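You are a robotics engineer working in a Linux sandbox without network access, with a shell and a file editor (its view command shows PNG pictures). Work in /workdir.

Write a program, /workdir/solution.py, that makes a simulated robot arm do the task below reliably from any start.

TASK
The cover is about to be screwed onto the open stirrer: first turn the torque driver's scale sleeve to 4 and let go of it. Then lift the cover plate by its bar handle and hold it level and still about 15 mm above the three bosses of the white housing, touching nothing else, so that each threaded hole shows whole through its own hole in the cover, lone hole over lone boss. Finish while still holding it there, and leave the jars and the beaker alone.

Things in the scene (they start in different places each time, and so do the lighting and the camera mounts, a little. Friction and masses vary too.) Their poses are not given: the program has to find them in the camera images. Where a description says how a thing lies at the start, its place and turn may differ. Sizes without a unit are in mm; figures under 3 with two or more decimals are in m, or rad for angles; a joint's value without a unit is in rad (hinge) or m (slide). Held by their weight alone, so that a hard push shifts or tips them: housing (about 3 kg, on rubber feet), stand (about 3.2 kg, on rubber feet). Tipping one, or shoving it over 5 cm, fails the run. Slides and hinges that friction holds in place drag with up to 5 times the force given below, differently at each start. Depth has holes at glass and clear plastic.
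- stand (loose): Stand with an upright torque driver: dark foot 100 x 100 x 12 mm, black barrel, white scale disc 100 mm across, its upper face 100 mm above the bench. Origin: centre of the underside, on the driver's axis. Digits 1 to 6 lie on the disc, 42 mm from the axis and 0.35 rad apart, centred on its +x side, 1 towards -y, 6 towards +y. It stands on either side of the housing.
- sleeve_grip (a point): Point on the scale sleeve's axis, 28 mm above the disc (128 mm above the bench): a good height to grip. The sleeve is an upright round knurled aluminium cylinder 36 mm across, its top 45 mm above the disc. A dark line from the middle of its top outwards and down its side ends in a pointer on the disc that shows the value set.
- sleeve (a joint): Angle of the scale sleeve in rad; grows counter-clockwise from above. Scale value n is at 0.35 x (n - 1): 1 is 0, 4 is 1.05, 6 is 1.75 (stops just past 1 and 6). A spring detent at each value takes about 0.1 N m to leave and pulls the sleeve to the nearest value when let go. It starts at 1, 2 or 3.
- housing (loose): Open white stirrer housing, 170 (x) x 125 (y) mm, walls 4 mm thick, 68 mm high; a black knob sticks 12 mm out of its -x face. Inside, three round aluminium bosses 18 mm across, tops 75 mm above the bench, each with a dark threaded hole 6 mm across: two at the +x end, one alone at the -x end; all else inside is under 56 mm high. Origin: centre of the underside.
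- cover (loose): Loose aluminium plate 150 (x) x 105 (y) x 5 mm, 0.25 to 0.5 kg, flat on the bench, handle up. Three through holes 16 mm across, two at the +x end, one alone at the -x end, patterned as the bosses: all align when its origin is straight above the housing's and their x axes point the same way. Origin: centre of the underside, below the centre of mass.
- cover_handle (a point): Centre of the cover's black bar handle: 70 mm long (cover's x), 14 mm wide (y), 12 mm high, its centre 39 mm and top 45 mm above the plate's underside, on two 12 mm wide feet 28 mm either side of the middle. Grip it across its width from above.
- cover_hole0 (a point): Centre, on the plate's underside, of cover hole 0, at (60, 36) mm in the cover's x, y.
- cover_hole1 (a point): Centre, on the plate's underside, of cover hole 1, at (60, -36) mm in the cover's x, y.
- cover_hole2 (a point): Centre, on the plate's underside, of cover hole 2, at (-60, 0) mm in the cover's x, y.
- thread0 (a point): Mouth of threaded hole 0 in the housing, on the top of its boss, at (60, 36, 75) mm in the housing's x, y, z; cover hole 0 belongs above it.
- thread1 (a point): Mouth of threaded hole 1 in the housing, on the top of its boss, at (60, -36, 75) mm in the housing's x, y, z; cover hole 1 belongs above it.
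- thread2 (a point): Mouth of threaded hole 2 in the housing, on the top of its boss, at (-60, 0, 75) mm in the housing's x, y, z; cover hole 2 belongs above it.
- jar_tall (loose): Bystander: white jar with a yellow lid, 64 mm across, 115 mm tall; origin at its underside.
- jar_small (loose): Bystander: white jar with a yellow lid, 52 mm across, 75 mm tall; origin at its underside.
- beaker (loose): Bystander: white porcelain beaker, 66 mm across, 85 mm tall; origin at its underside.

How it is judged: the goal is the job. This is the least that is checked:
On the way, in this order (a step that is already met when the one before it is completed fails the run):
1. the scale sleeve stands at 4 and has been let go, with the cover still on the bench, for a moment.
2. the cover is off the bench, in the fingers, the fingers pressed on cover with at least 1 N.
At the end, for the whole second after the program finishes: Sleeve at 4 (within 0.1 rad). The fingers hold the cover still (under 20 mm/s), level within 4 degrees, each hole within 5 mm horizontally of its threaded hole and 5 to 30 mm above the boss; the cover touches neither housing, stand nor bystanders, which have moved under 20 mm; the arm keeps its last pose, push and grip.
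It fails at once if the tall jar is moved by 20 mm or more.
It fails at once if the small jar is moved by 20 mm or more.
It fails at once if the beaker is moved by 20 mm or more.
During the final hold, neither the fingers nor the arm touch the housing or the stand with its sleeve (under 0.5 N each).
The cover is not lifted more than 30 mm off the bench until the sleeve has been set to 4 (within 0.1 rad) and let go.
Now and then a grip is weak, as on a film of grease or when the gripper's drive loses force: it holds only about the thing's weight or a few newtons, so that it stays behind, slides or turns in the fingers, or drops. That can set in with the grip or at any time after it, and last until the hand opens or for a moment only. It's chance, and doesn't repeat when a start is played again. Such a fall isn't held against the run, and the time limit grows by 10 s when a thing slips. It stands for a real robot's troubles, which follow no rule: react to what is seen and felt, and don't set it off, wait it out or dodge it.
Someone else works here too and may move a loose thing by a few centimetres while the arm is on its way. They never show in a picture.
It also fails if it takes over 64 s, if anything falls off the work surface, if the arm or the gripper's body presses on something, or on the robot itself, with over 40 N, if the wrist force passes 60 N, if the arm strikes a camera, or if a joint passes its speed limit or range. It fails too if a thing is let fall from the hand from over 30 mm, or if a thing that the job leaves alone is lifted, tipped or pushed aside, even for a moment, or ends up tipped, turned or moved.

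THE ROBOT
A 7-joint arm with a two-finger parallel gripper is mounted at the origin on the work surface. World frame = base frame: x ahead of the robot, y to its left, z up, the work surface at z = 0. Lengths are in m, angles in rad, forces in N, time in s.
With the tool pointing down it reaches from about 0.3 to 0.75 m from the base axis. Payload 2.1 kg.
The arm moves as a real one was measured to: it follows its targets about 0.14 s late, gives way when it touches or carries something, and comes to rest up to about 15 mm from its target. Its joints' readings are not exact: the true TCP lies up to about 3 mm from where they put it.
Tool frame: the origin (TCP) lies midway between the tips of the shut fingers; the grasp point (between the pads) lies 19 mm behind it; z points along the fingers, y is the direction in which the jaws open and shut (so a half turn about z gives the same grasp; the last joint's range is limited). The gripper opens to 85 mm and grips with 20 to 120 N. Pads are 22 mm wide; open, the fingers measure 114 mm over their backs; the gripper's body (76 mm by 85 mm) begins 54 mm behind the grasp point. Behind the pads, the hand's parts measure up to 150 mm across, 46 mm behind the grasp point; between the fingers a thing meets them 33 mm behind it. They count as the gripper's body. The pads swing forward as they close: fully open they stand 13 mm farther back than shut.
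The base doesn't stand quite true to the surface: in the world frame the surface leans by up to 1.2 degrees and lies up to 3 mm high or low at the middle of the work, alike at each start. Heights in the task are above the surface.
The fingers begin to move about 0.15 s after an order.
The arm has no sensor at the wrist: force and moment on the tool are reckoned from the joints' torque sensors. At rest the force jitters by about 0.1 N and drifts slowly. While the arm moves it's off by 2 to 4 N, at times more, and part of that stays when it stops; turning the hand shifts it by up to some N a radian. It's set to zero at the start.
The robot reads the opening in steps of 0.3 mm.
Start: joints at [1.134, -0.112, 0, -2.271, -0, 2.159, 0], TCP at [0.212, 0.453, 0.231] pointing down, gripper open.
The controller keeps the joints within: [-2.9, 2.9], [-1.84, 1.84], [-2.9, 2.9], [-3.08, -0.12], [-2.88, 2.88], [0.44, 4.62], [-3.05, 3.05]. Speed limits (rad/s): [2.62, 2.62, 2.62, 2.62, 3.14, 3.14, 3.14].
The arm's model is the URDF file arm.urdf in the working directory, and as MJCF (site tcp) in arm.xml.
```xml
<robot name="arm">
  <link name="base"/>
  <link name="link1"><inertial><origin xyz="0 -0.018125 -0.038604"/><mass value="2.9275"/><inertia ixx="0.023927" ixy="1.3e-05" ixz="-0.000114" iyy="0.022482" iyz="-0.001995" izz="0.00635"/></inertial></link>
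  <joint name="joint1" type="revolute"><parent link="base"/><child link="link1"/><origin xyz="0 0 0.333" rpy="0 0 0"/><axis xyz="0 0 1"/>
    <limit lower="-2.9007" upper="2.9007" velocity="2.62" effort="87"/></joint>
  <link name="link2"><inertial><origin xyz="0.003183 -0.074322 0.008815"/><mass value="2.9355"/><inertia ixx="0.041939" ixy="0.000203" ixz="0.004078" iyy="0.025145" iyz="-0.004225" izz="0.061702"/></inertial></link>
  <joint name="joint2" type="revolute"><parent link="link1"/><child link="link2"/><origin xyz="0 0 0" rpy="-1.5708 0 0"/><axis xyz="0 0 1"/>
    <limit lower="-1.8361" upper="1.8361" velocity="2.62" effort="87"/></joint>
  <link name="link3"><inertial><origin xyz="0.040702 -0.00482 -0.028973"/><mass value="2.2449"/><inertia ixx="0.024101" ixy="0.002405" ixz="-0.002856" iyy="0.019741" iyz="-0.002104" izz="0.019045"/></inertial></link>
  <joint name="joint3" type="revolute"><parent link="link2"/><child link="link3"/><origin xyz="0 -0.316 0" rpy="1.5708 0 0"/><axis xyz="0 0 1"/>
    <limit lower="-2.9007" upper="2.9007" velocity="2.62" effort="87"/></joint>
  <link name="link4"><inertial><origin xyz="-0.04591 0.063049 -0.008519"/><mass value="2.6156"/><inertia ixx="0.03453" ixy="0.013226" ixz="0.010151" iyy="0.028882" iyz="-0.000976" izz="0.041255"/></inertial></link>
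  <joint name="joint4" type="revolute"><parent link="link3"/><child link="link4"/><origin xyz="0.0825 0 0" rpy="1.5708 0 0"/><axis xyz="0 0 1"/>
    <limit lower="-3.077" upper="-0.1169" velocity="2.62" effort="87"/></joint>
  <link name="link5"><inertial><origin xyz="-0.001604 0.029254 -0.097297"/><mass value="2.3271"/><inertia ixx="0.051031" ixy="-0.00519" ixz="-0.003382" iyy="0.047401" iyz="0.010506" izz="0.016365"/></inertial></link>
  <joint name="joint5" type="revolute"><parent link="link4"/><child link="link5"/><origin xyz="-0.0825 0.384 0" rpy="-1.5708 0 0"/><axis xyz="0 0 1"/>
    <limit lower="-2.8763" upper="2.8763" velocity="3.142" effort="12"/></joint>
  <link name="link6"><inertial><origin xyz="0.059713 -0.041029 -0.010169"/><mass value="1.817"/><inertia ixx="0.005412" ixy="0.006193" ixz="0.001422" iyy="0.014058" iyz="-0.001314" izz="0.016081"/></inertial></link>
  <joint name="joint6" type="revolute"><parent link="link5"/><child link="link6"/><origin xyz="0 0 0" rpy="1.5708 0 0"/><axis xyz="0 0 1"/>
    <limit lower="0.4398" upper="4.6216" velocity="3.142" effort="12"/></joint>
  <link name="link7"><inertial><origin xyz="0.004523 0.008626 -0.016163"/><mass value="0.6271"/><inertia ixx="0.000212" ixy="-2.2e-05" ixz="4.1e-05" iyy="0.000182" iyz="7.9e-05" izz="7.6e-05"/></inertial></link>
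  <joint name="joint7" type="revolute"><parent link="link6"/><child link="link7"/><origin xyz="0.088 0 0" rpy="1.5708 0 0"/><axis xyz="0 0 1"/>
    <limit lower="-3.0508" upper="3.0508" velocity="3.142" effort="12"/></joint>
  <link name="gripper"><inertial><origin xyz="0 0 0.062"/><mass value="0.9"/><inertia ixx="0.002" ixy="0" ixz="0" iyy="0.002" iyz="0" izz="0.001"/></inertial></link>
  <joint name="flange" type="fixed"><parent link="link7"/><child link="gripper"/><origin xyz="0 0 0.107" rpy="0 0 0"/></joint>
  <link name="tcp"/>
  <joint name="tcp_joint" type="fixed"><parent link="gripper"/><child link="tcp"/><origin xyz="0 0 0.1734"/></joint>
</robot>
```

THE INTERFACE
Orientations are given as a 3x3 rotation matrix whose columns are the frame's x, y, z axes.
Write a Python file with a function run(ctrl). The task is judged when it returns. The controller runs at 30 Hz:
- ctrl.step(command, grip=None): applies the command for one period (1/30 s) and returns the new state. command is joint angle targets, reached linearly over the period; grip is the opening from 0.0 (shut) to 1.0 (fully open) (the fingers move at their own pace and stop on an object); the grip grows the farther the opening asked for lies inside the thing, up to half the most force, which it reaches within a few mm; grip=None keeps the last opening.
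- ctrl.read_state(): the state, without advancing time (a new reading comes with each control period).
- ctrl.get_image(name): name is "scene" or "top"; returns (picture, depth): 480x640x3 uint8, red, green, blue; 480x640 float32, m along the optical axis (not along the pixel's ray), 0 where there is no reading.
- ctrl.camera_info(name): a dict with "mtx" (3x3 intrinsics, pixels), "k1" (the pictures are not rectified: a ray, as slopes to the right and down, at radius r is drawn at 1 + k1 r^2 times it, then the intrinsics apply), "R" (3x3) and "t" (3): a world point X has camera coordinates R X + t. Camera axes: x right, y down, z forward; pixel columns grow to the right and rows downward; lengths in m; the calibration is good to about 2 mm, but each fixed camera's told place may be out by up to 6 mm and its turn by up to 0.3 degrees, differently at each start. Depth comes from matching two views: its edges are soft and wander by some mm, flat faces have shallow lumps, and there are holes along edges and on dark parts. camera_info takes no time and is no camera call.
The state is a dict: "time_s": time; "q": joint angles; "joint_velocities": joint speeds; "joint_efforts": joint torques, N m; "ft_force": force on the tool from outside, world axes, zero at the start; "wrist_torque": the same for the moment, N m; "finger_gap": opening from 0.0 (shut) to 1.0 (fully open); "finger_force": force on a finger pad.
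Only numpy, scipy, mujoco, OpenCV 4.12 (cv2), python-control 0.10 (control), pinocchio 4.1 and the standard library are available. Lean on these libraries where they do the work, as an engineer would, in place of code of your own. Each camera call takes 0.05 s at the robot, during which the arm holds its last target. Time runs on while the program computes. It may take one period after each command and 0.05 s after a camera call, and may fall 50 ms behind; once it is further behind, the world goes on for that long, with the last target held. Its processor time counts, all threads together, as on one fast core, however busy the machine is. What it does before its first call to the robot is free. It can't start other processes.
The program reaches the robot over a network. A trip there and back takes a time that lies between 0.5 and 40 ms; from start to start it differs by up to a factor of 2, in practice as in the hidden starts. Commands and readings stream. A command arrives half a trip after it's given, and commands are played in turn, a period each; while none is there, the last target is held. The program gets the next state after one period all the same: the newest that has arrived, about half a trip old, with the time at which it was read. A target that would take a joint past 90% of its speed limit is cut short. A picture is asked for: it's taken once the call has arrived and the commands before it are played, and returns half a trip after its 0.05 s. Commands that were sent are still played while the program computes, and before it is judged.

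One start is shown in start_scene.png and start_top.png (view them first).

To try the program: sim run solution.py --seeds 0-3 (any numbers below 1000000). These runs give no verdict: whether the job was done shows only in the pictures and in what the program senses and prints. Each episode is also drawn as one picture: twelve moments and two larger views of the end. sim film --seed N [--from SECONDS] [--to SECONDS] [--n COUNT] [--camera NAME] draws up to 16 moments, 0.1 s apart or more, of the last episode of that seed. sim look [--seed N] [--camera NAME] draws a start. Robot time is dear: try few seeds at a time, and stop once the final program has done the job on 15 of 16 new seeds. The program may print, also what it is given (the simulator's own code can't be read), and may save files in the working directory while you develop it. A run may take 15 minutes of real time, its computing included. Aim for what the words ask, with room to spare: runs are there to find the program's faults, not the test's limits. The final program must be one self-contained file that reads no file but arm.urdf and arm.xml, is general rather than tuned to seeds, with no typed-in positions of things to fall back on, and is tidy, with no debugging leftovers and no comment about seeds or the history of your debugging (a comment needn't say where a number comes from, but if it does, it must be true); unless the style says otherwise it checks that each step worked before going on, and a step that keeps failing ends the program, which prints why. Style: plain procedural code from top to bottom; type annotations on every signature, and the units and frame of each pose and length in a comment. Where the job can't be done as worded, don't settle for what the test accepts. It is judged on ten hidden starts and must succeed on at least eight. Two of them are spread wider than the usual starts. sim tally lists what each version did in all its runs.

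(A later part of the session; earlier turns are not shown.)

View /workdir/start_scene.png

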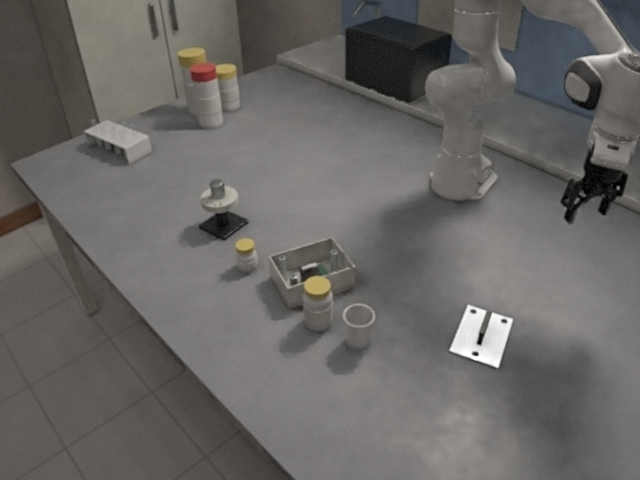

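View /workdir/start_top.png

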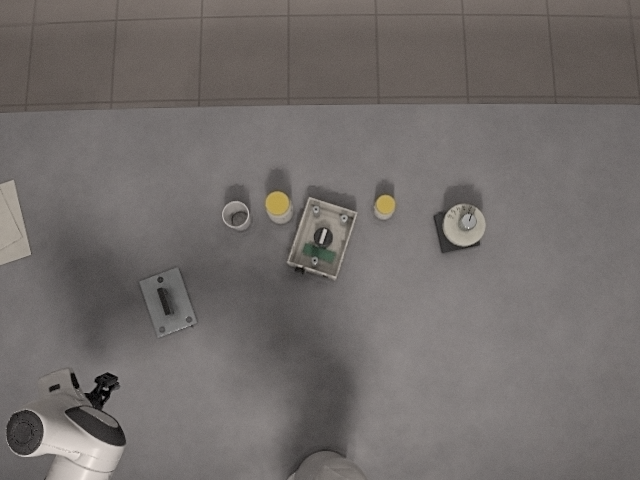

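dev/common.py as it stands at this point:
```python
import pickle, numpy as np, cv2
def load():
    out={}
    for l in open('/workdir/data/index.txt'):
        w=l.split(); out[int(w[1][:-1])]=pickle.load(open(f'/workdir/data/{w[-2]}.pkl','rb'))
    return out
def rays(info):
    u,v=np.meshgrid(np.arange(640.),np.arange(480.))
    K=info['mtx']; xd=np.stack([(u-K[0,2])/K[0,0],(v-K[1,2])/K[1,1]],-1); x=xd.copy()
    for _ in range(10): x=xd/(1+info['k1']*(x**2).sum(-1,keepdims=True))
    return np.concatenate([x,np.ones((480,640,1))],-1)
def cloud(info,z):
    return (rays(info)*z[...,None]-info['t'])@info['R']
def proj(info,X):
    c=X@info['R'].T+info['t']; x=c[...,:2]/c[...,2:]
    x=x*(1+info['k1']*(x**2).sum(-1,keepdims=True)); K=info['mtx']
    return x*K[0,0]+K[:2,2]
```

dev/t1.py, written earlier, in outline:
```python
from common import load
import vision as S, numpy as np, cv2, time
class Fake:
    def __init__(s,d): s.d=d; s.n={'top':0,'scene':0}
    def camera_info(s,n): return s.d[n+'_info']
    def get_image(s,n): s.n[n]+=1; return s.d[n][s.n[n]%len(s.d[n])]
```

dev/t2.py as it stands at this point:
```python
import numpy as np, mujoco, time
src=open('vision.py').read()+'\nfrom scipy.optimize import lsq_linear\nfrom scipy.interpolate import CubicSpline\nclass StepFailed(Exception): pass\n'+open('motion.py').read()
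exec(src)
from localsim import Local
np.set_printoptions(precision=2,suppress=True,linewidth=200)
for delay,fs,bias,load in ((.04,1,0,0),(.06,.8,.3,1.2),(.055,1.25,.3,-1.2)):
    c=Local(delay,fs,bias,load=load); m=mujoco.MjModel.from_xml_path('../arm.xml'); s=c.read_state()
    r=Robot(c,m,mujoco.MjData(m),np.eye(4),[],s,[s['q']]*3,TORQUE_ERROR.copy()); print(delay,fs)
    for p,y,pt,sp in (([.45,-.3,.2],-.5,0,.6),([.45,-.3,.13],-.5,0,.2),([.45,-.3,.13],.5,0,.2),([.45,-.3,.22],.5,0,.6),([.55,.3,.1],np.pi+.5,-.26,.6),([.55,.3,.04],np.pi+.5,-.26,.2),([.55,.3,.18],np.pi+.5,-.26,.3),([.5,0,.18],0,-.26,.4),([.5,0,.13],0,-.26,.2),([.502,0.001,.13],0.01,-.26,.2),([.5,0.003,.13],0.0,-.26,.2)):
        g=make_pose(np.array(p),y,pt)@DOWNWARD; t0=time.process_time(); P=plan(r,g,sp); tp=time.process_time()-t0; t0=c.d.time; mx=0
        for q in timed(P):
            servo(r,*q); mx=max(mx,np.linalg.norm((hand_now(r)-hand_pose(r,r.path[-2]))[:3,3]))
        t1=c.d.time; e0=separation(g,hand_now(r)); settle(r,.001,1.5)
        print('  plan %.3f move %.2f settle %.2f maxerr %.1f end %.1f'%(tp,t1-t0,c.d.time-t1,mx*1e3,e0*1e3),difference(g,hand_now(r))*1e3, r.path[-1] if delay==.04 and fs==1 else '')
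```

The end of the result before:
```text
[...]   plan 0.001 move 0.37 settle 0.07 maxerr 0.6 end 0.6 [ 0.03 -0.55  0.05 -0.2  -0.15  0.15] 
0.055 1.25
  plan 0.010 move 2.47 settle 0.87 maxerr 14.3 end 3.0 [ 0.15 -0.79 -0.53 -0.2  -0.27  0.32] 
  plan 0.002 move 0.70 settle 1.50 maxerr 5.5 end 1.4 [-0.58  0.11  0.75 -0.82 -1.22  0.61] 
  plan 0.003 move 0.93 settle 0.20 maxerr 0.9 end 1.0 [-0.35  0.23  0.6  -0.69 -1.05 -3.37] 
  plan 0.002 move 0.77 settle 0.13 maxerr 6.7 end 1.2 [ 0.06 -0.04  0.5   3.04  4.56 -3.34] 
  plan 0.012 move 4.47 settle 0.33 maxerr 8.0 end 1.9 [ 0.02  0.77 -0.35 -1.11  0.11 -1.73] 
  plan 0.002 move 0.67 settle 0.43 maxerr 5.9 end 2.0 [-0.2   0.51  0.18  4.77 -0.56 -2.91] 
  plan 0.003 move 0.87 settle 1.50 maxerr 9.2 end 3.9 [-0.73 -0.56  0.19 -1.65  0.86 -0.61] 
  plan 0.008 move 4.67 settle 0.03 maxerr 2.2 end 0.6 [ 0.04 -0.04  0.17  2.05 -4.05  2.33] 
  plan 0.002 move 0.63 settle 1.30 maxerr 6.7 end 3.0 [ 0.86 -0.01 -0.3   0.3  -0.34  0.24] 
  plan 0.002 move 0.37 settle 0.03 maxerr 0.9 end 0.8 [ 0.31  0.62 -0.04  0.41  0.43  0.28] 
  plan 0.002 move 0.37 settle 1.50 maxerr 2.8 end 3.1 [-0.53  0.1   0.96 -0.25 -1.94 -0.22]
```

```bash
cd /workdir/dev; cat > task0.py <<'E'
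from scipy.optimize import lsq_linear
from scipy.interpolate import CubicSpline
class StepFailed(Exception): pass
np.set_printoptions(precision=4,suppress=True,linewidth=200)
def move(r,g,sp=.6,tol=.002,pat=.8,firm=True):
    for q in timed(plan(r,g,sp)): servo(r,*q,firm=firm)
    t=r.state['time_s']
    if firm: settle(r,tol,pat)
    print('t %.2f settle %.2f'%(t,r.state['time_s']-t),difference(g,hand_now(r))*1e3,r.state['ft_force'])
def wait(r,T,firm=True):
    for _ in range(round(T*30)): servo(r,r.path[-1],firm=firm)
def look(r): return [take_view(r.ctrl,c) for c in r.cameras]
def run(ctrl):
    cv2.setNumThreads(1)
    m=mujoco.MjModel.from_xml_path('arm.xml')
    bench,cams=level_cameras(ctrl); s=ctrl.read_state()
    r=Robot(ctrl,m,mujoco.MjData(m),bench,cams,s,[s['q']]*3,TORQUE_ERROR.copy())
    top,scene=look(r)
    H,C,S=find_housing(top),find_cover(top,0),find_stand(top); val=read_scale(top,S)
    register_scene(scene,[(HOUSING,H),(COVER,C),(STAND,S)]); print(val,scene.dbg)
    az=np.arctan2(S[1,3],S[0,3]); turn=(4-round(val))*DETENT
    g=lambda z,y,p=S[:3,3]: make_pose(p+z*UP,y)@DOWNWARD
    r.opening=.07
    move(r,g(.19,az-turn/2)); look(r)
    move(r,g(.131,az-turn/2),.2,.001); look(r)
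    for w in np.arange(.06,.028,-.0012):
        r.opening=w; servo(r,r.path[-1],firm=False)
    wait(r,.4,False); h=hand_now(r); print('grip',r.state['finger_gap']*85,r.state['finger_force'],(h[:3,3]-S[:3,3])*1e3,r.state['ft_force'])
    p=h[:3,3]*[1,1,0]
    move(r,g(.131,az+turn/2,p),firm=False); wait(r,.3,False); h=hand_now(r); print('turned',r.state['finger_gap']*85,(h[:3,3]-S[:3,3])*1e3,yaw_of(h)-az-turn/2,r.state['ft_force'])
    r.opening=.07; wait(r,.45,False)
    move(r,g(.2,az+turn/2,p),pat=0)
    move(r,make_pose(np.array([.34,0,.25]))@DOWNWARD,pat=.1)
    top,scene=look(r); S=find_stand(top); print('value',read_scale(top,S)); C=find_cover(top,0); H=find_housing(top)
    G=make_pose(BAR_CENTRE,0,-.26)@DOWNWARD; up=lambda P,z: nudged(P,np.r_[0,0,z,0,0,0])
    r.opening=.05
    move(r,up(C,.11)@G); look(r)
    move(r,C@G,.25,.001); look(r)
    for w in np.arange(.04,.005,-.002):
        r.opening=w; servo(r,r.path[-1],firm=False)
    r.opening=0; wait(r,.4,False); h=hand_now(r); print('grip',r.state['finger_gap']*85,r.state['finger_force'],difference(h,C@G)*1e3,r.state['ft_force']); look(r)
    r.load=3.7
    move(r,up(C,.14)@G,.35); look(r)
    side=np.sign(C[1,3]-H[1,3])
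    move(r,up(H,.14)@make_pose(np.array([-.02,side*.17,0]))@G,.4); look(r)
    move(r,up(H,.14)@G,.4); look(r)
    move(r,up(H,.09)@G,.2,.001); look(r)
E
cat > harness.py <<'E'

# ---- dev harness
import pickle as _pk
class _Tap:
    def __init__(s,c): s.c=c; s.log=[]; s.ims=[]; s.info={n:c.camera_info(n) for n in ('top','scene')}
    def camera_info(s,n): return s.c.camera_info(n)
    def read_state(s): return s.c.read_state()
    def step(s,c,grip=None):
        st=s.c.step(c,grip); s.log.append(dict(st,cmd=np.array(c),g=grip)); return st
    def get_image(s,n):
        im=s.c.get_image(n); s.ims.append((n,len(s.log),s.c.read_state(),im)); return im
_run=run
def run(ctrl):
    t=_Tap(ctrl); key='%05d'%(int(abs(t.info['top']['t'][1])*1e7)%100000)
    try: _run(t)
    finally:
        print('key',key,'end %.1f'%ctrl.read_state()['time_s'])
        _pk.dump(dict(log=t.log,ims=t.ims,info=t.info,notes=globals().get('_notes')),open(f'data/run_{key}.pkl','wb'))
E
cat vision.py motion.py task0.py harness.py > x0.py; cd ..; sim run dev/x0.py --seeds 0-2
```

```text
seed 0: ran (22.62 s, 0.74 s of it while the program computed)
  peaks (forces smoothed over 0.04 s; joint_speed as a share of its limit): {'wrist_N': 7.24, 'joint_speed': 0.62}
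  printed:
    1.8499999999999996 [-0.0084 -0.0071  0.0008 -0.0003  0.      0.0002]
    t 3.42 settle 0.03 [ 0.27   -0.1091 -0.9439  1.5815 -3.0674 -4.4758] [ 1.7218 -6.6667 -0.7506]
    t 4.26 settle 0.63 [ 0.3796  0.5598 -0.5435  0.7594 -0.9912  1.1182] [ 1.441  -5.265  -1.0254]
    grip 34.46680327868852 59.488710165023804 [ -0.8629  -1.1141 131.9937] [-1.6299 -4.1247  3.7365]
    t 7.12 settle 0.00 [ 0.8439  0.8092 -0.99    0.7015 -0.924   3.6638] [-2.5263 -3.2978  2.6638]
    turned 34.46680327868852 [ -1.7051  -1.9371 131.9907] -0.003102357742462536 [-2.4726 -3.2453  2.2102]
    t 8.59 settle 0.00 [-1.6285 -0.6593  2.463   0.1825  2.4182 -1.2145] [ 2.1739 -3.6768  0.0307]
    t 9.82 settle 0.10 [-0.4685 -0.3869  0.6835 -1.8749  0.1734 -0.3464] [ 2.5408 -5.0539  0.2356]
    value 3.749999999999999
    t 12.06 settle 0.03 [ 0.8723  1.4463 -0.3315  2.0652  1.2815  2.6182] [-0.8108 -0.049  -0.9071]
    t 13.03 settle 0.27 [ 0.3307  0.3738 -0.6781  0.0342 -1.1872  0.4368] [-1.6334 -0.768   1.0356]
    grip 12.744028103044496 59.0366667509079 [-0.4967 -0.389   0.0818 -0.2346  1.7026 -0.1994] [-2.8737 -1.6458  2.7956]
    t 15.43 settle 0.67 [-0.157  -1.1058  1.4358 -2.5321 -0.267  -0.0919] [-2.8882 -0.3891 -4.8328]
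    t 19.11 settle 0.03 [ 0.6353  1.1546 -0.7411 -0.425  -0.0784  0.2452] [ 3.251  -5.1214 -4.4321]
    t 20.21 settle 0.07 [-0.8423 -0.0705  0.3525  6.5751 -2.7373  0.2808] [ 2.6044 -2.3082 -3.9144]
    t 21.05 settle 0.13 [ 0.0874 -0.1977 -0.7988 -0.5792 -1.4137  0.209 ] [ 1.6219 -3.1966 -3.6508]
    key 75510 end 21.3
seed 1: ran (20.7 s, 0.76 s of it while the program computed)
  peaks (forces smoothed over 0.04 s; joint_speed as a share of its limit): {'wrist_N': 8.18, 'joint_speed': 0.63}
  printed:
    3.1999999999999993 [ 0.0059 -0.0029 -0.0022  0.0002 -0.     -0.0008]
    t 1.91 settle 0.40 [ 0.2298  1.7079 -0.2825  2.5598  0.5443 -1.6197] [-2.7533  0.1681 -0.2038]
    t 3.13 settle 0.80 [-0.8056  0.4494  0.1837  1.2001 -0.1411  0.1016] [-2.1724  2.0791  0.3356]
    grip 34.46680327868852 59.3772429227829 [  3.5526  -4.4693 131.6175] [-3.4111 -2.477   4.7019]
    t 6.02 settle 0.00 [ 0.3716 -0.5718 -0.6119  1.4722  1.0722  5.5321] [-5.5988 -0.4432  4.5165]
    turned 34.46680327868852 [  3.1829  -3.9115 131.6088] -0.004613861812063191 [-5.6362 -0.6423  4.6623]
    t 7.48 settle 0.00 [ 0.1634 -1.297   1.5972 -1.575   2.0592  1.2109] [-2.2473  0.1929  0.9872]
    t 8.68 settle 0.10 [-0.5221 -0.8885  0.65    1.2865  0.1352 -2.9526] [-3.091   1.6955  0.4188]
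    value 4.199999999999999
    t 11.16 settle 0.03 [-0.1347 -1.2888 -0.5235  1.9694  0.4988  1.428 ] [ 1.551   1.3933 -1.2081]
    t 12.15 settle 0.33 [-0.0575 -0.2777 -0.8081 -1.0428 -0.0225  0.8397] [ 0.1433 -1.1233  0.6928]
    grip 12.744028103044496 58.7983113527298 [ 0.5734 -0.4607  0.7936 -0.8928 -1.0572 -1.3071] [-0.8225 -0.9974  2.9223]
    t 14.67 settle 0.57 [-1.2934 -0.6686  0.8947 -2.3408  3.0348 -0.0124] [-0.3179  1.5734 -5.0987]
    t 16.49 settle 0.07 [-0.7126  0.7797  0.4446 -3.2984 -1.8663  0.4389] [-2.5369 -0.0844 -4.4055]
    t 17.65 settle 0.07 [-0.1507  0.7219  0.2921 -0.6311 -2.2807  0.5592] [-1.8666  0.9591 -4.8762]
    t 18.51 settle 0.73 [ 0.3753  0.236  -0.8083  1.0218  0.2692 -0.1101] [-2.6465 -0.846  -3.5449]
    key 33222 end 19.4
seed 2: ran (19.9 s, 0.83 s of it while the program computed)
  peaks (forces smoothed over 0.04 s; joint_speed as a share of its limit): {'wrist_N': 12.77, 'joint_speed': 0.61}; upsets: ['stand was moved 19 mm at 1.5 s']
  printed:
    2.1999999999999997 [-0.001   0.0024 -0.0039  0.0007  0.     -0.0021]
    t 1.86 settle 0.40 [-0.0997  1.7365 -0.1319  3.1541  0.6319 -1.7011] [-1.97   -2.0174 -1.7397]
    t 3.06 settle 0.70 [-0.8017  0.4194  0.0704  1.1781  0.1558 -0.5629] [ 0.2555 -2.2738 -0.7756]
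    grip 34.177166276346604 59.12700355052948 [  6.3691 -12.5499 135.3954] [ 0.3719 -9.5857  7.5585]
    t 5.99 settle 0.00 [-2.458   4.1022 -4.4356  7.9503  0.9653 10.4518] [ 0.2185 -3.0926  3.6082]
    turned 34.177166276346604 [  8.8321 -16.642  135.4577] -0.010286624096659036 [ 0.1311 -2.9722  3.6165]
    t 7.46 settle 0.00 [-0.1845 -1.4944  1.6772 -2.3941  2.9411  2.4706] [-1.3275  0.6885  0.439 ]
    t 8.93 settle 0.07 [-0.9079 -1.179   0.7547  0.5498 -0.1139 -3.8311] [ 1.1012 -2.1825 -0.763 ]
    value 3.899999999999999
    t 10.93 settle 0.07 [ 0.0964 -1.2076 -0.4718  1.6723  0.585   2.1473] [ 0.4237 -2.8336 -0.9955]
    t 11.93 settle 0.20 [ 0.0098 -0.4987 -0.6612 -1.2767 -0.0334  0.7371] [ 1.2962 -1.9806  0.9644]
    grip 12.744028103044496 58.70827496051788 [-0.0561  0.37    0.2896  0.8889  0.1787 -0.5803] [ 0.831  -2.3549  3.0402]
    t 14.28 settle 0.57 [-1.4348 -0.709   0.5408 -1.5491  3.5564 -0.0219] [ 0.9913 -0.7018 -4.5823]
    t 15.97 settle 0.07 [ 0.8405 -0.5063 -0.9634 -3.0607 -0.1852 -0.3478] [-2.0785  0.2193 -2.043 ]
    t 17.11 settle 0.10 [-1.3642  1.1293  0.4506 -1.1593 -1.191   0.4206] [-1.0153 -2.4084 -5.0233]
    t 17.98 settle 0.40 [ 0.1209  0.6711 -0.3932  2.678  -0.7708  0.2242] [-0.8452 -1.3187 -2.7051]
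    key 07644 end 18.5
seed 0 drawn, picture: /workdir/pics/film_18_0.png
seed 1 drawn, picture: /workdir/pics/film_18_1.png
seed 2 drawn, picture: /workdir/pics/film_18_2.png
3 run
```

```bash
cd /workdir/dev; cat > v5.py <<'E'
import pickle, numpy as np, cv2, sys
from common import proj
exec(open('vision.py').read()); exec(open('motion.py').read())
m=mujoco.MjModel.from_xml_path('../arm.xml')
for keys,fn in ((slice(-6,None),'all'),(slice(4,None),'z')):
  rows=[]
  for key in sys.argv[1:]:
    R=pickle.load(open(f'../data/run_{key}.pkl','rb')); r=Robot(None,m,mujoco.MjData(m),np.eye(4),[],{},[],0)
    ims=R['ims'][-6:] if fn=='all' else R['ims'][4:8]+R['ims'][10:14]
    row=[]
    for n,i,st,(im,z) in ims:
        p=hand_pose(r,st['q'])[:3,3]-[0,0,.04]; u,v=proj(R['info'][n],p)
        row.append(cv2.resize(cv2.getRectSubPix(im[...,::-1].copy(),(130,130),(round(u)+.5,round(v)+.5)),None,fx=4 if fn=='all' else 3,fy=4 if fn=='all' else 3,interpolation=cv2.INTER_CUBIC))
    if fn=='all': rows.append(np.hstack([row[0],row[1],row[4],row[5]]))
    else: rows.append(np.hstack([row[0],row[1],row[3],row[4],row[5]]))
  cv2.imwrite(f'../pics/{fn}.png',np.vstack(rows))
E
python3 v5.py 75510 33222 07644
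```

View /workdir/pics/all.png

View /workdir/pics/z.png

View /workdir/pics/film_18_0.png

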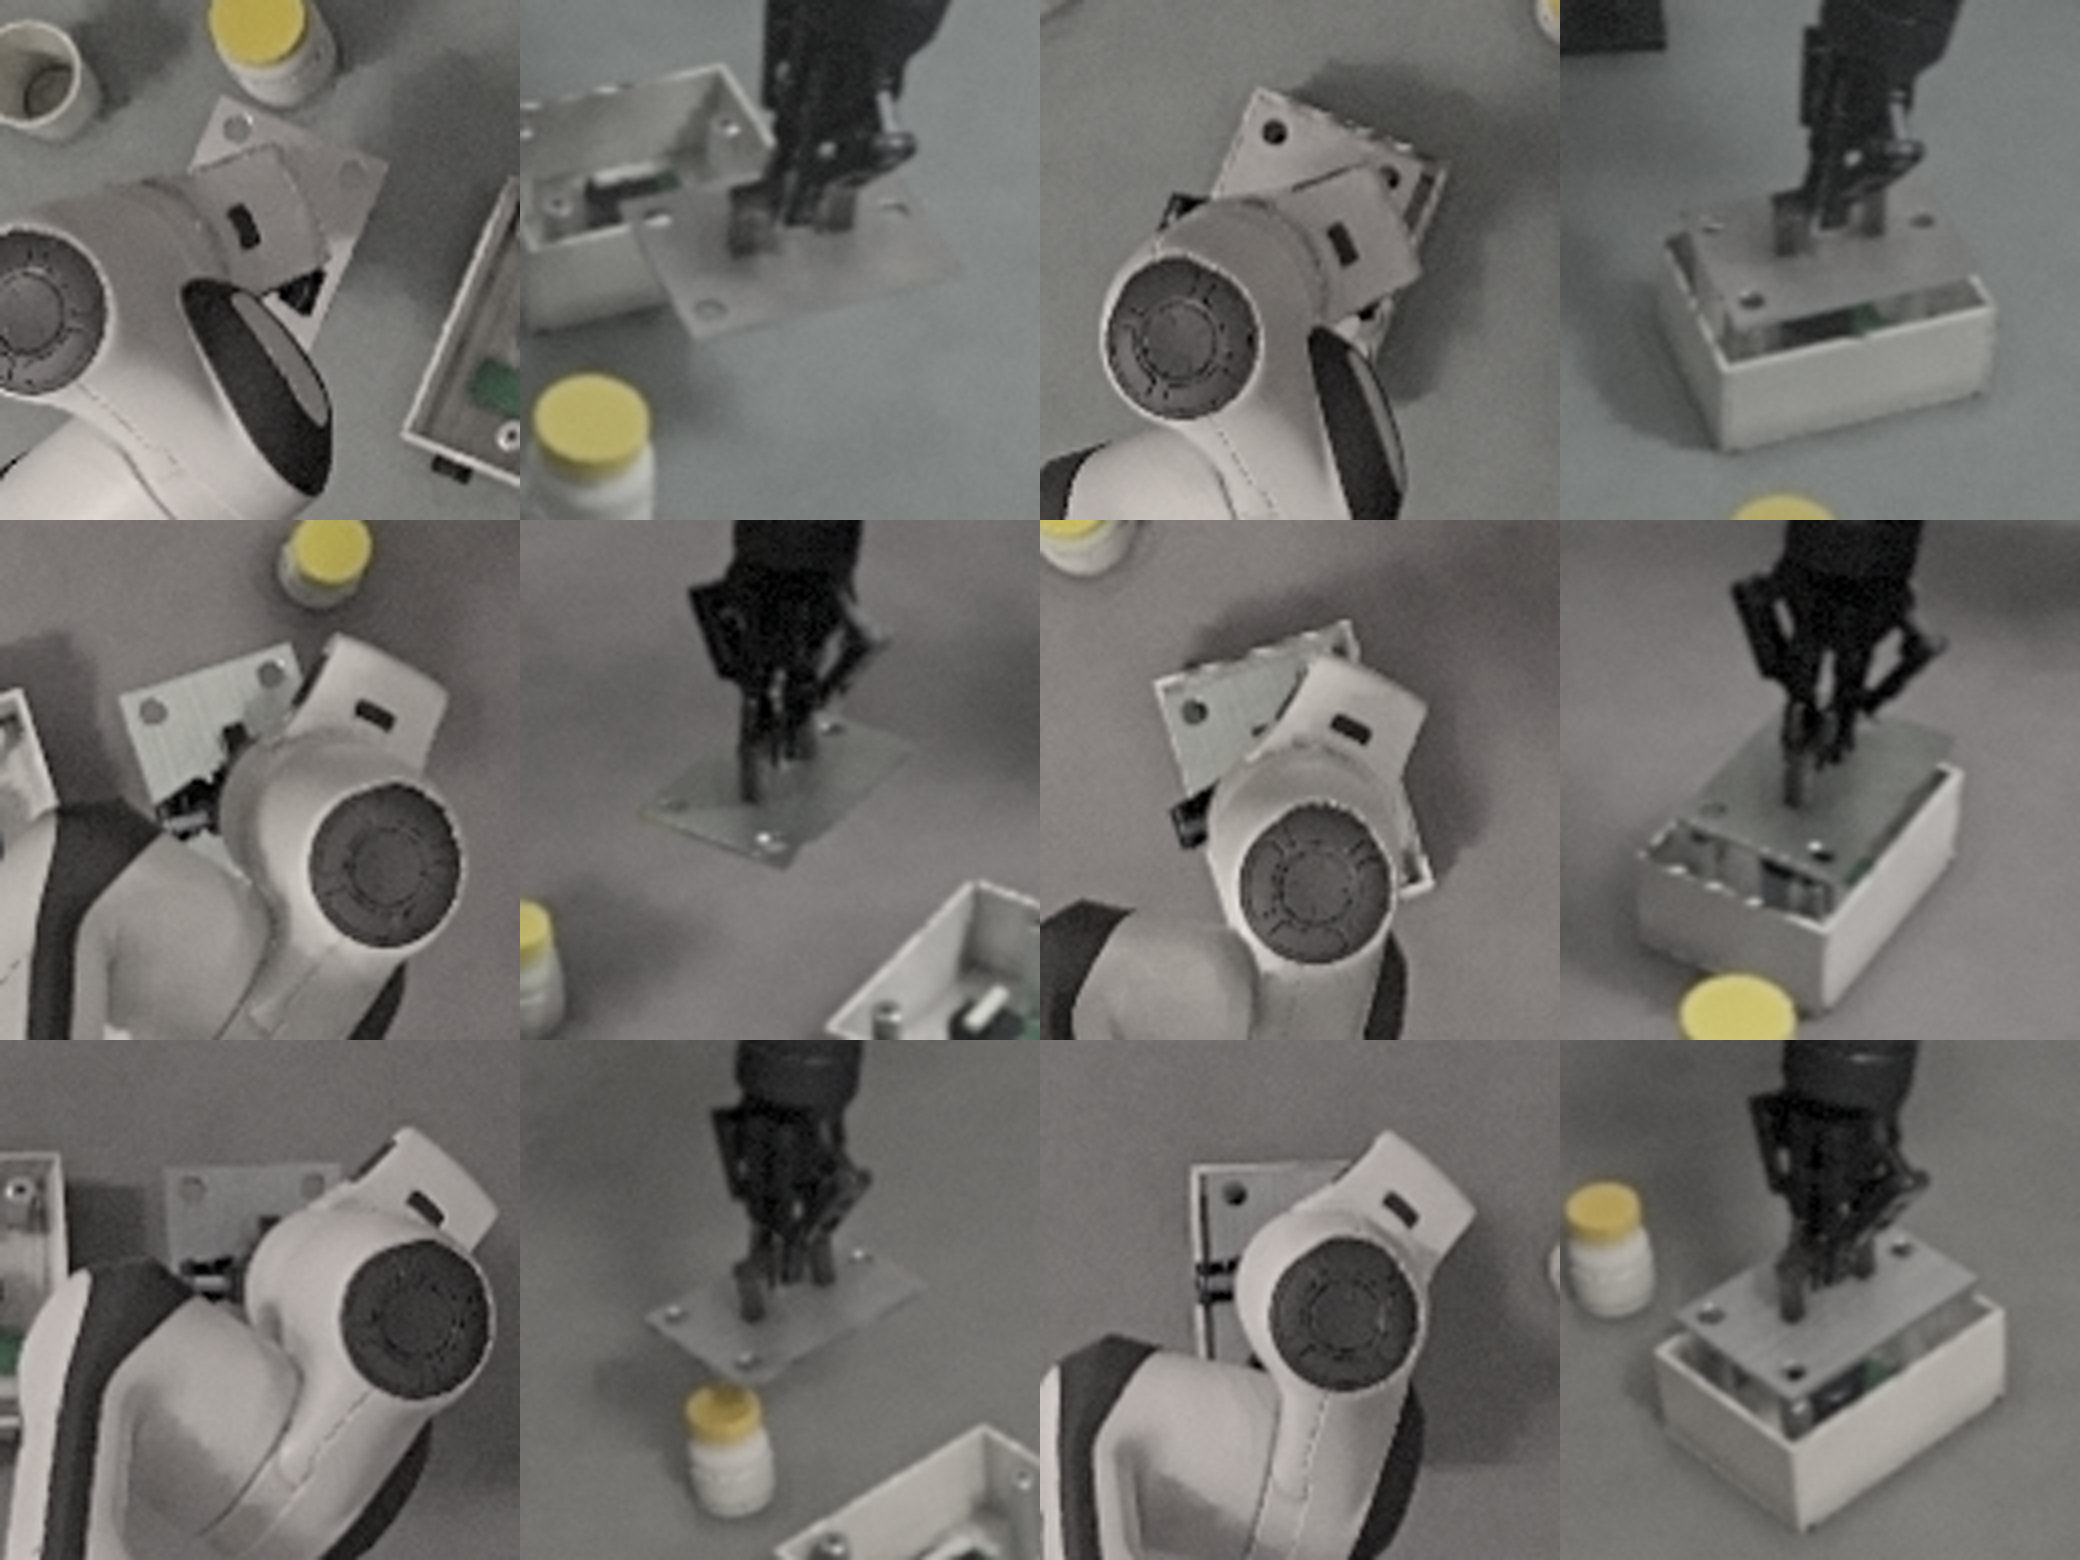

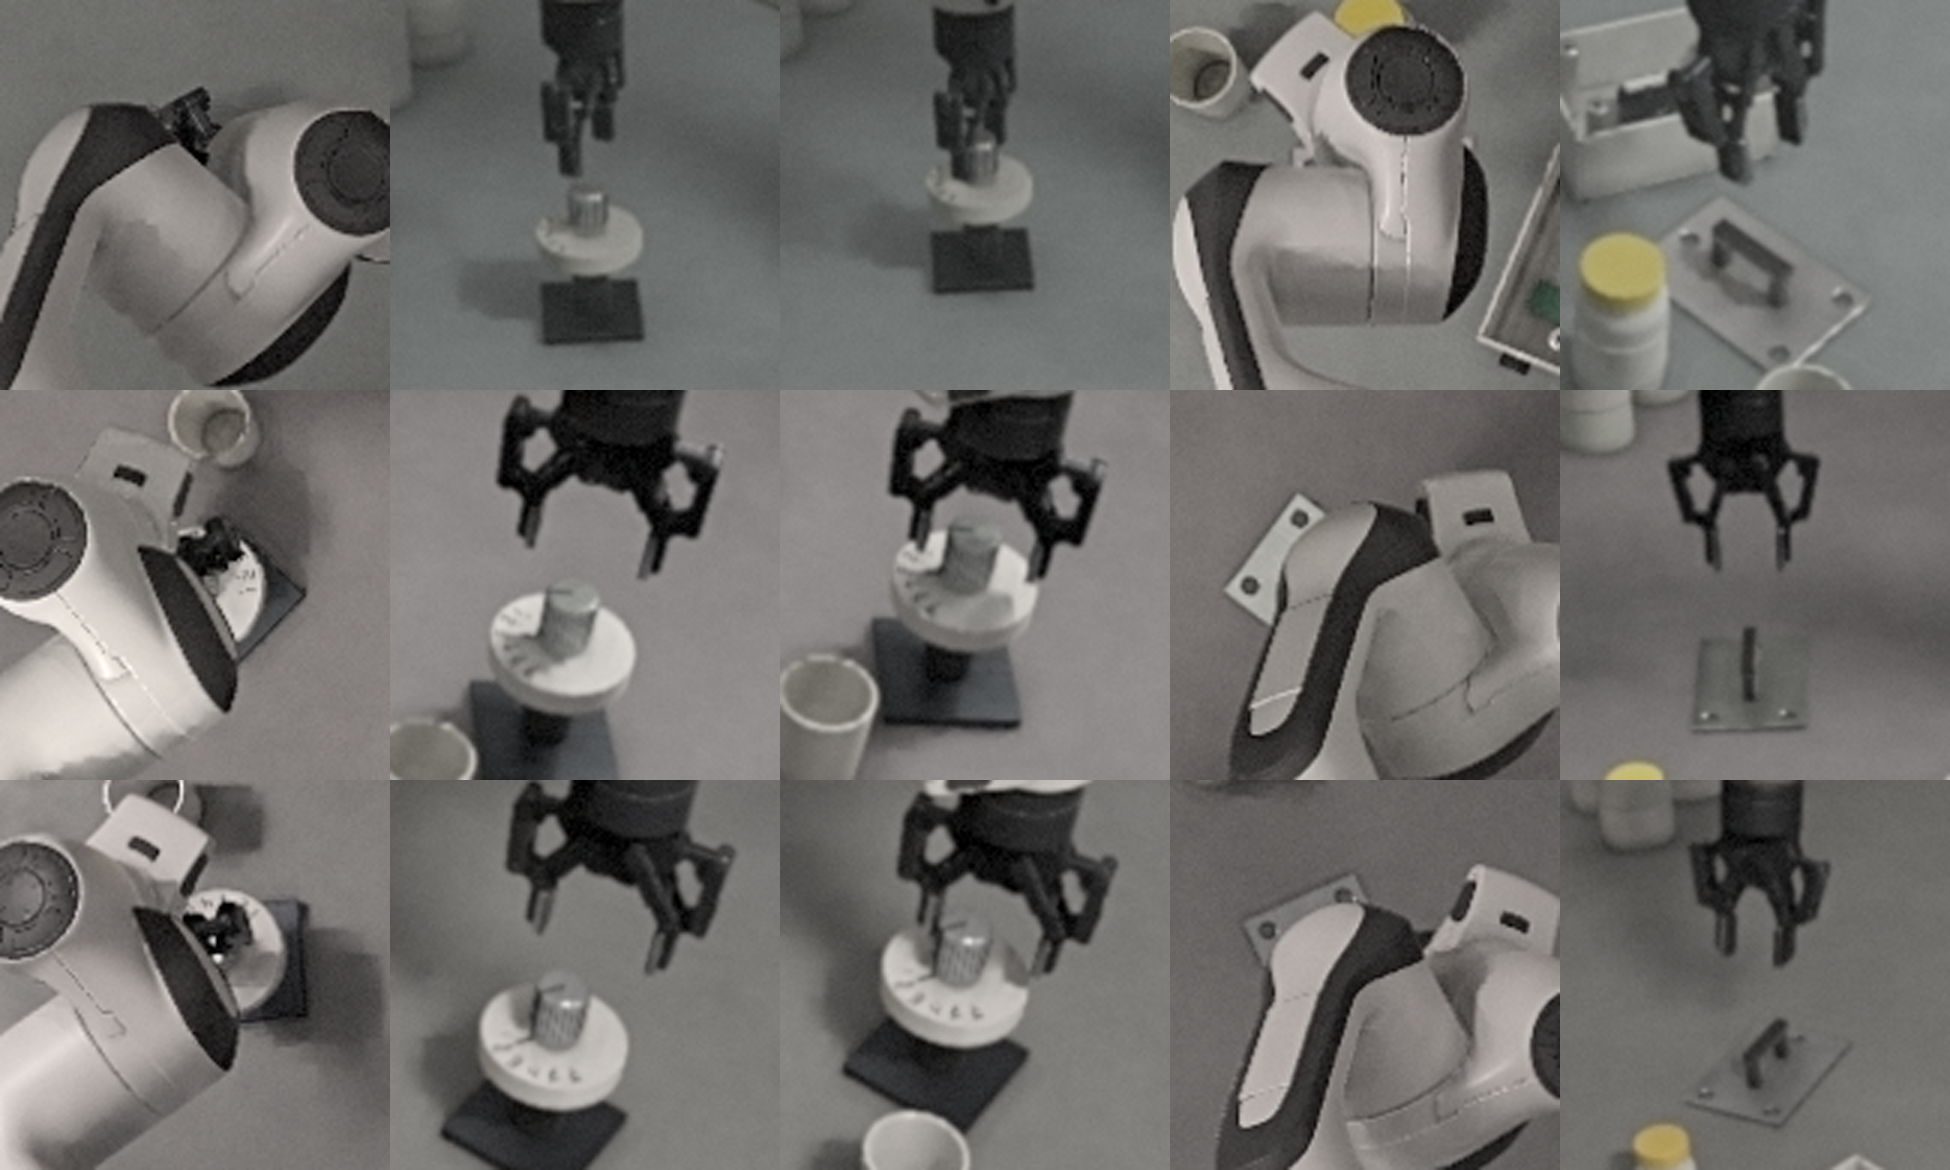

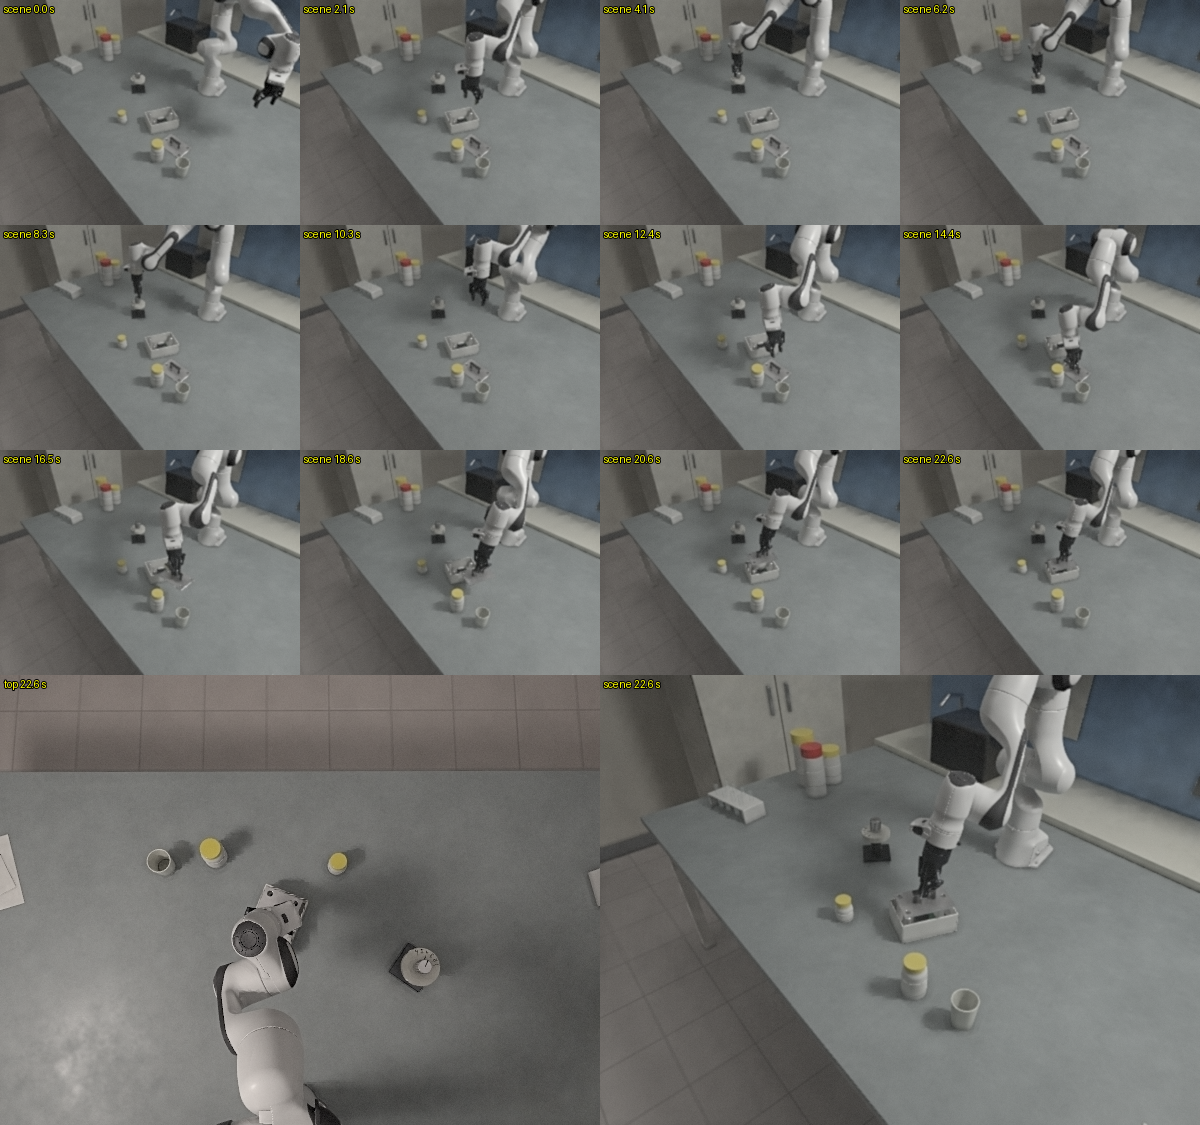

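```bash
cd /workdir/dev; cat > t3.py <<'E'
from t1 import *
D=load(); acc={}
for s in sorted(D):
    f=Fake(D[s]); bench,cams=S.level_cameras(f); top,scene=[S.take_view(f,c) for c in cams]
    H=S.find_housing(top); C=S.find_cover(top,0); St=S.find_stand(top); S.register_scene(scene,[(S.HOUSING,H),(S.COVER,C),(S.STAND,St)])
    def circ(z):
        e=S.circle_edges(z*S.UP,.05,56,True); e[:,6:]=(e[:,:3]*[20,20,0])-.6*S.UP; return e
    acc.setdefault('disc',[]).append([S.search([scene],circ(z),[St],np.zeros((1,3)))[1] for z in np.arange(.076,.096,.002)])
    acc.setdefault('hous',[]).append([S.search([scene],S.rectangle_edges(.17,.125,z,True,True),[H],np.zeros((1,3)))[1] for z in np.arange(-.004,.016,.002)])
for k in acc: print(k,np.mean(acc[k],0))
E
python3 t3.py
```

```text
disc [0.204 0.224 0.231 0.223 0.193 0.13  0.066 0.057 0.048 0.1   0.165]
hous [0.154 0.177 0.196 0.205 0.198 0.172 0.151 0.14  0.138 0.143]
```

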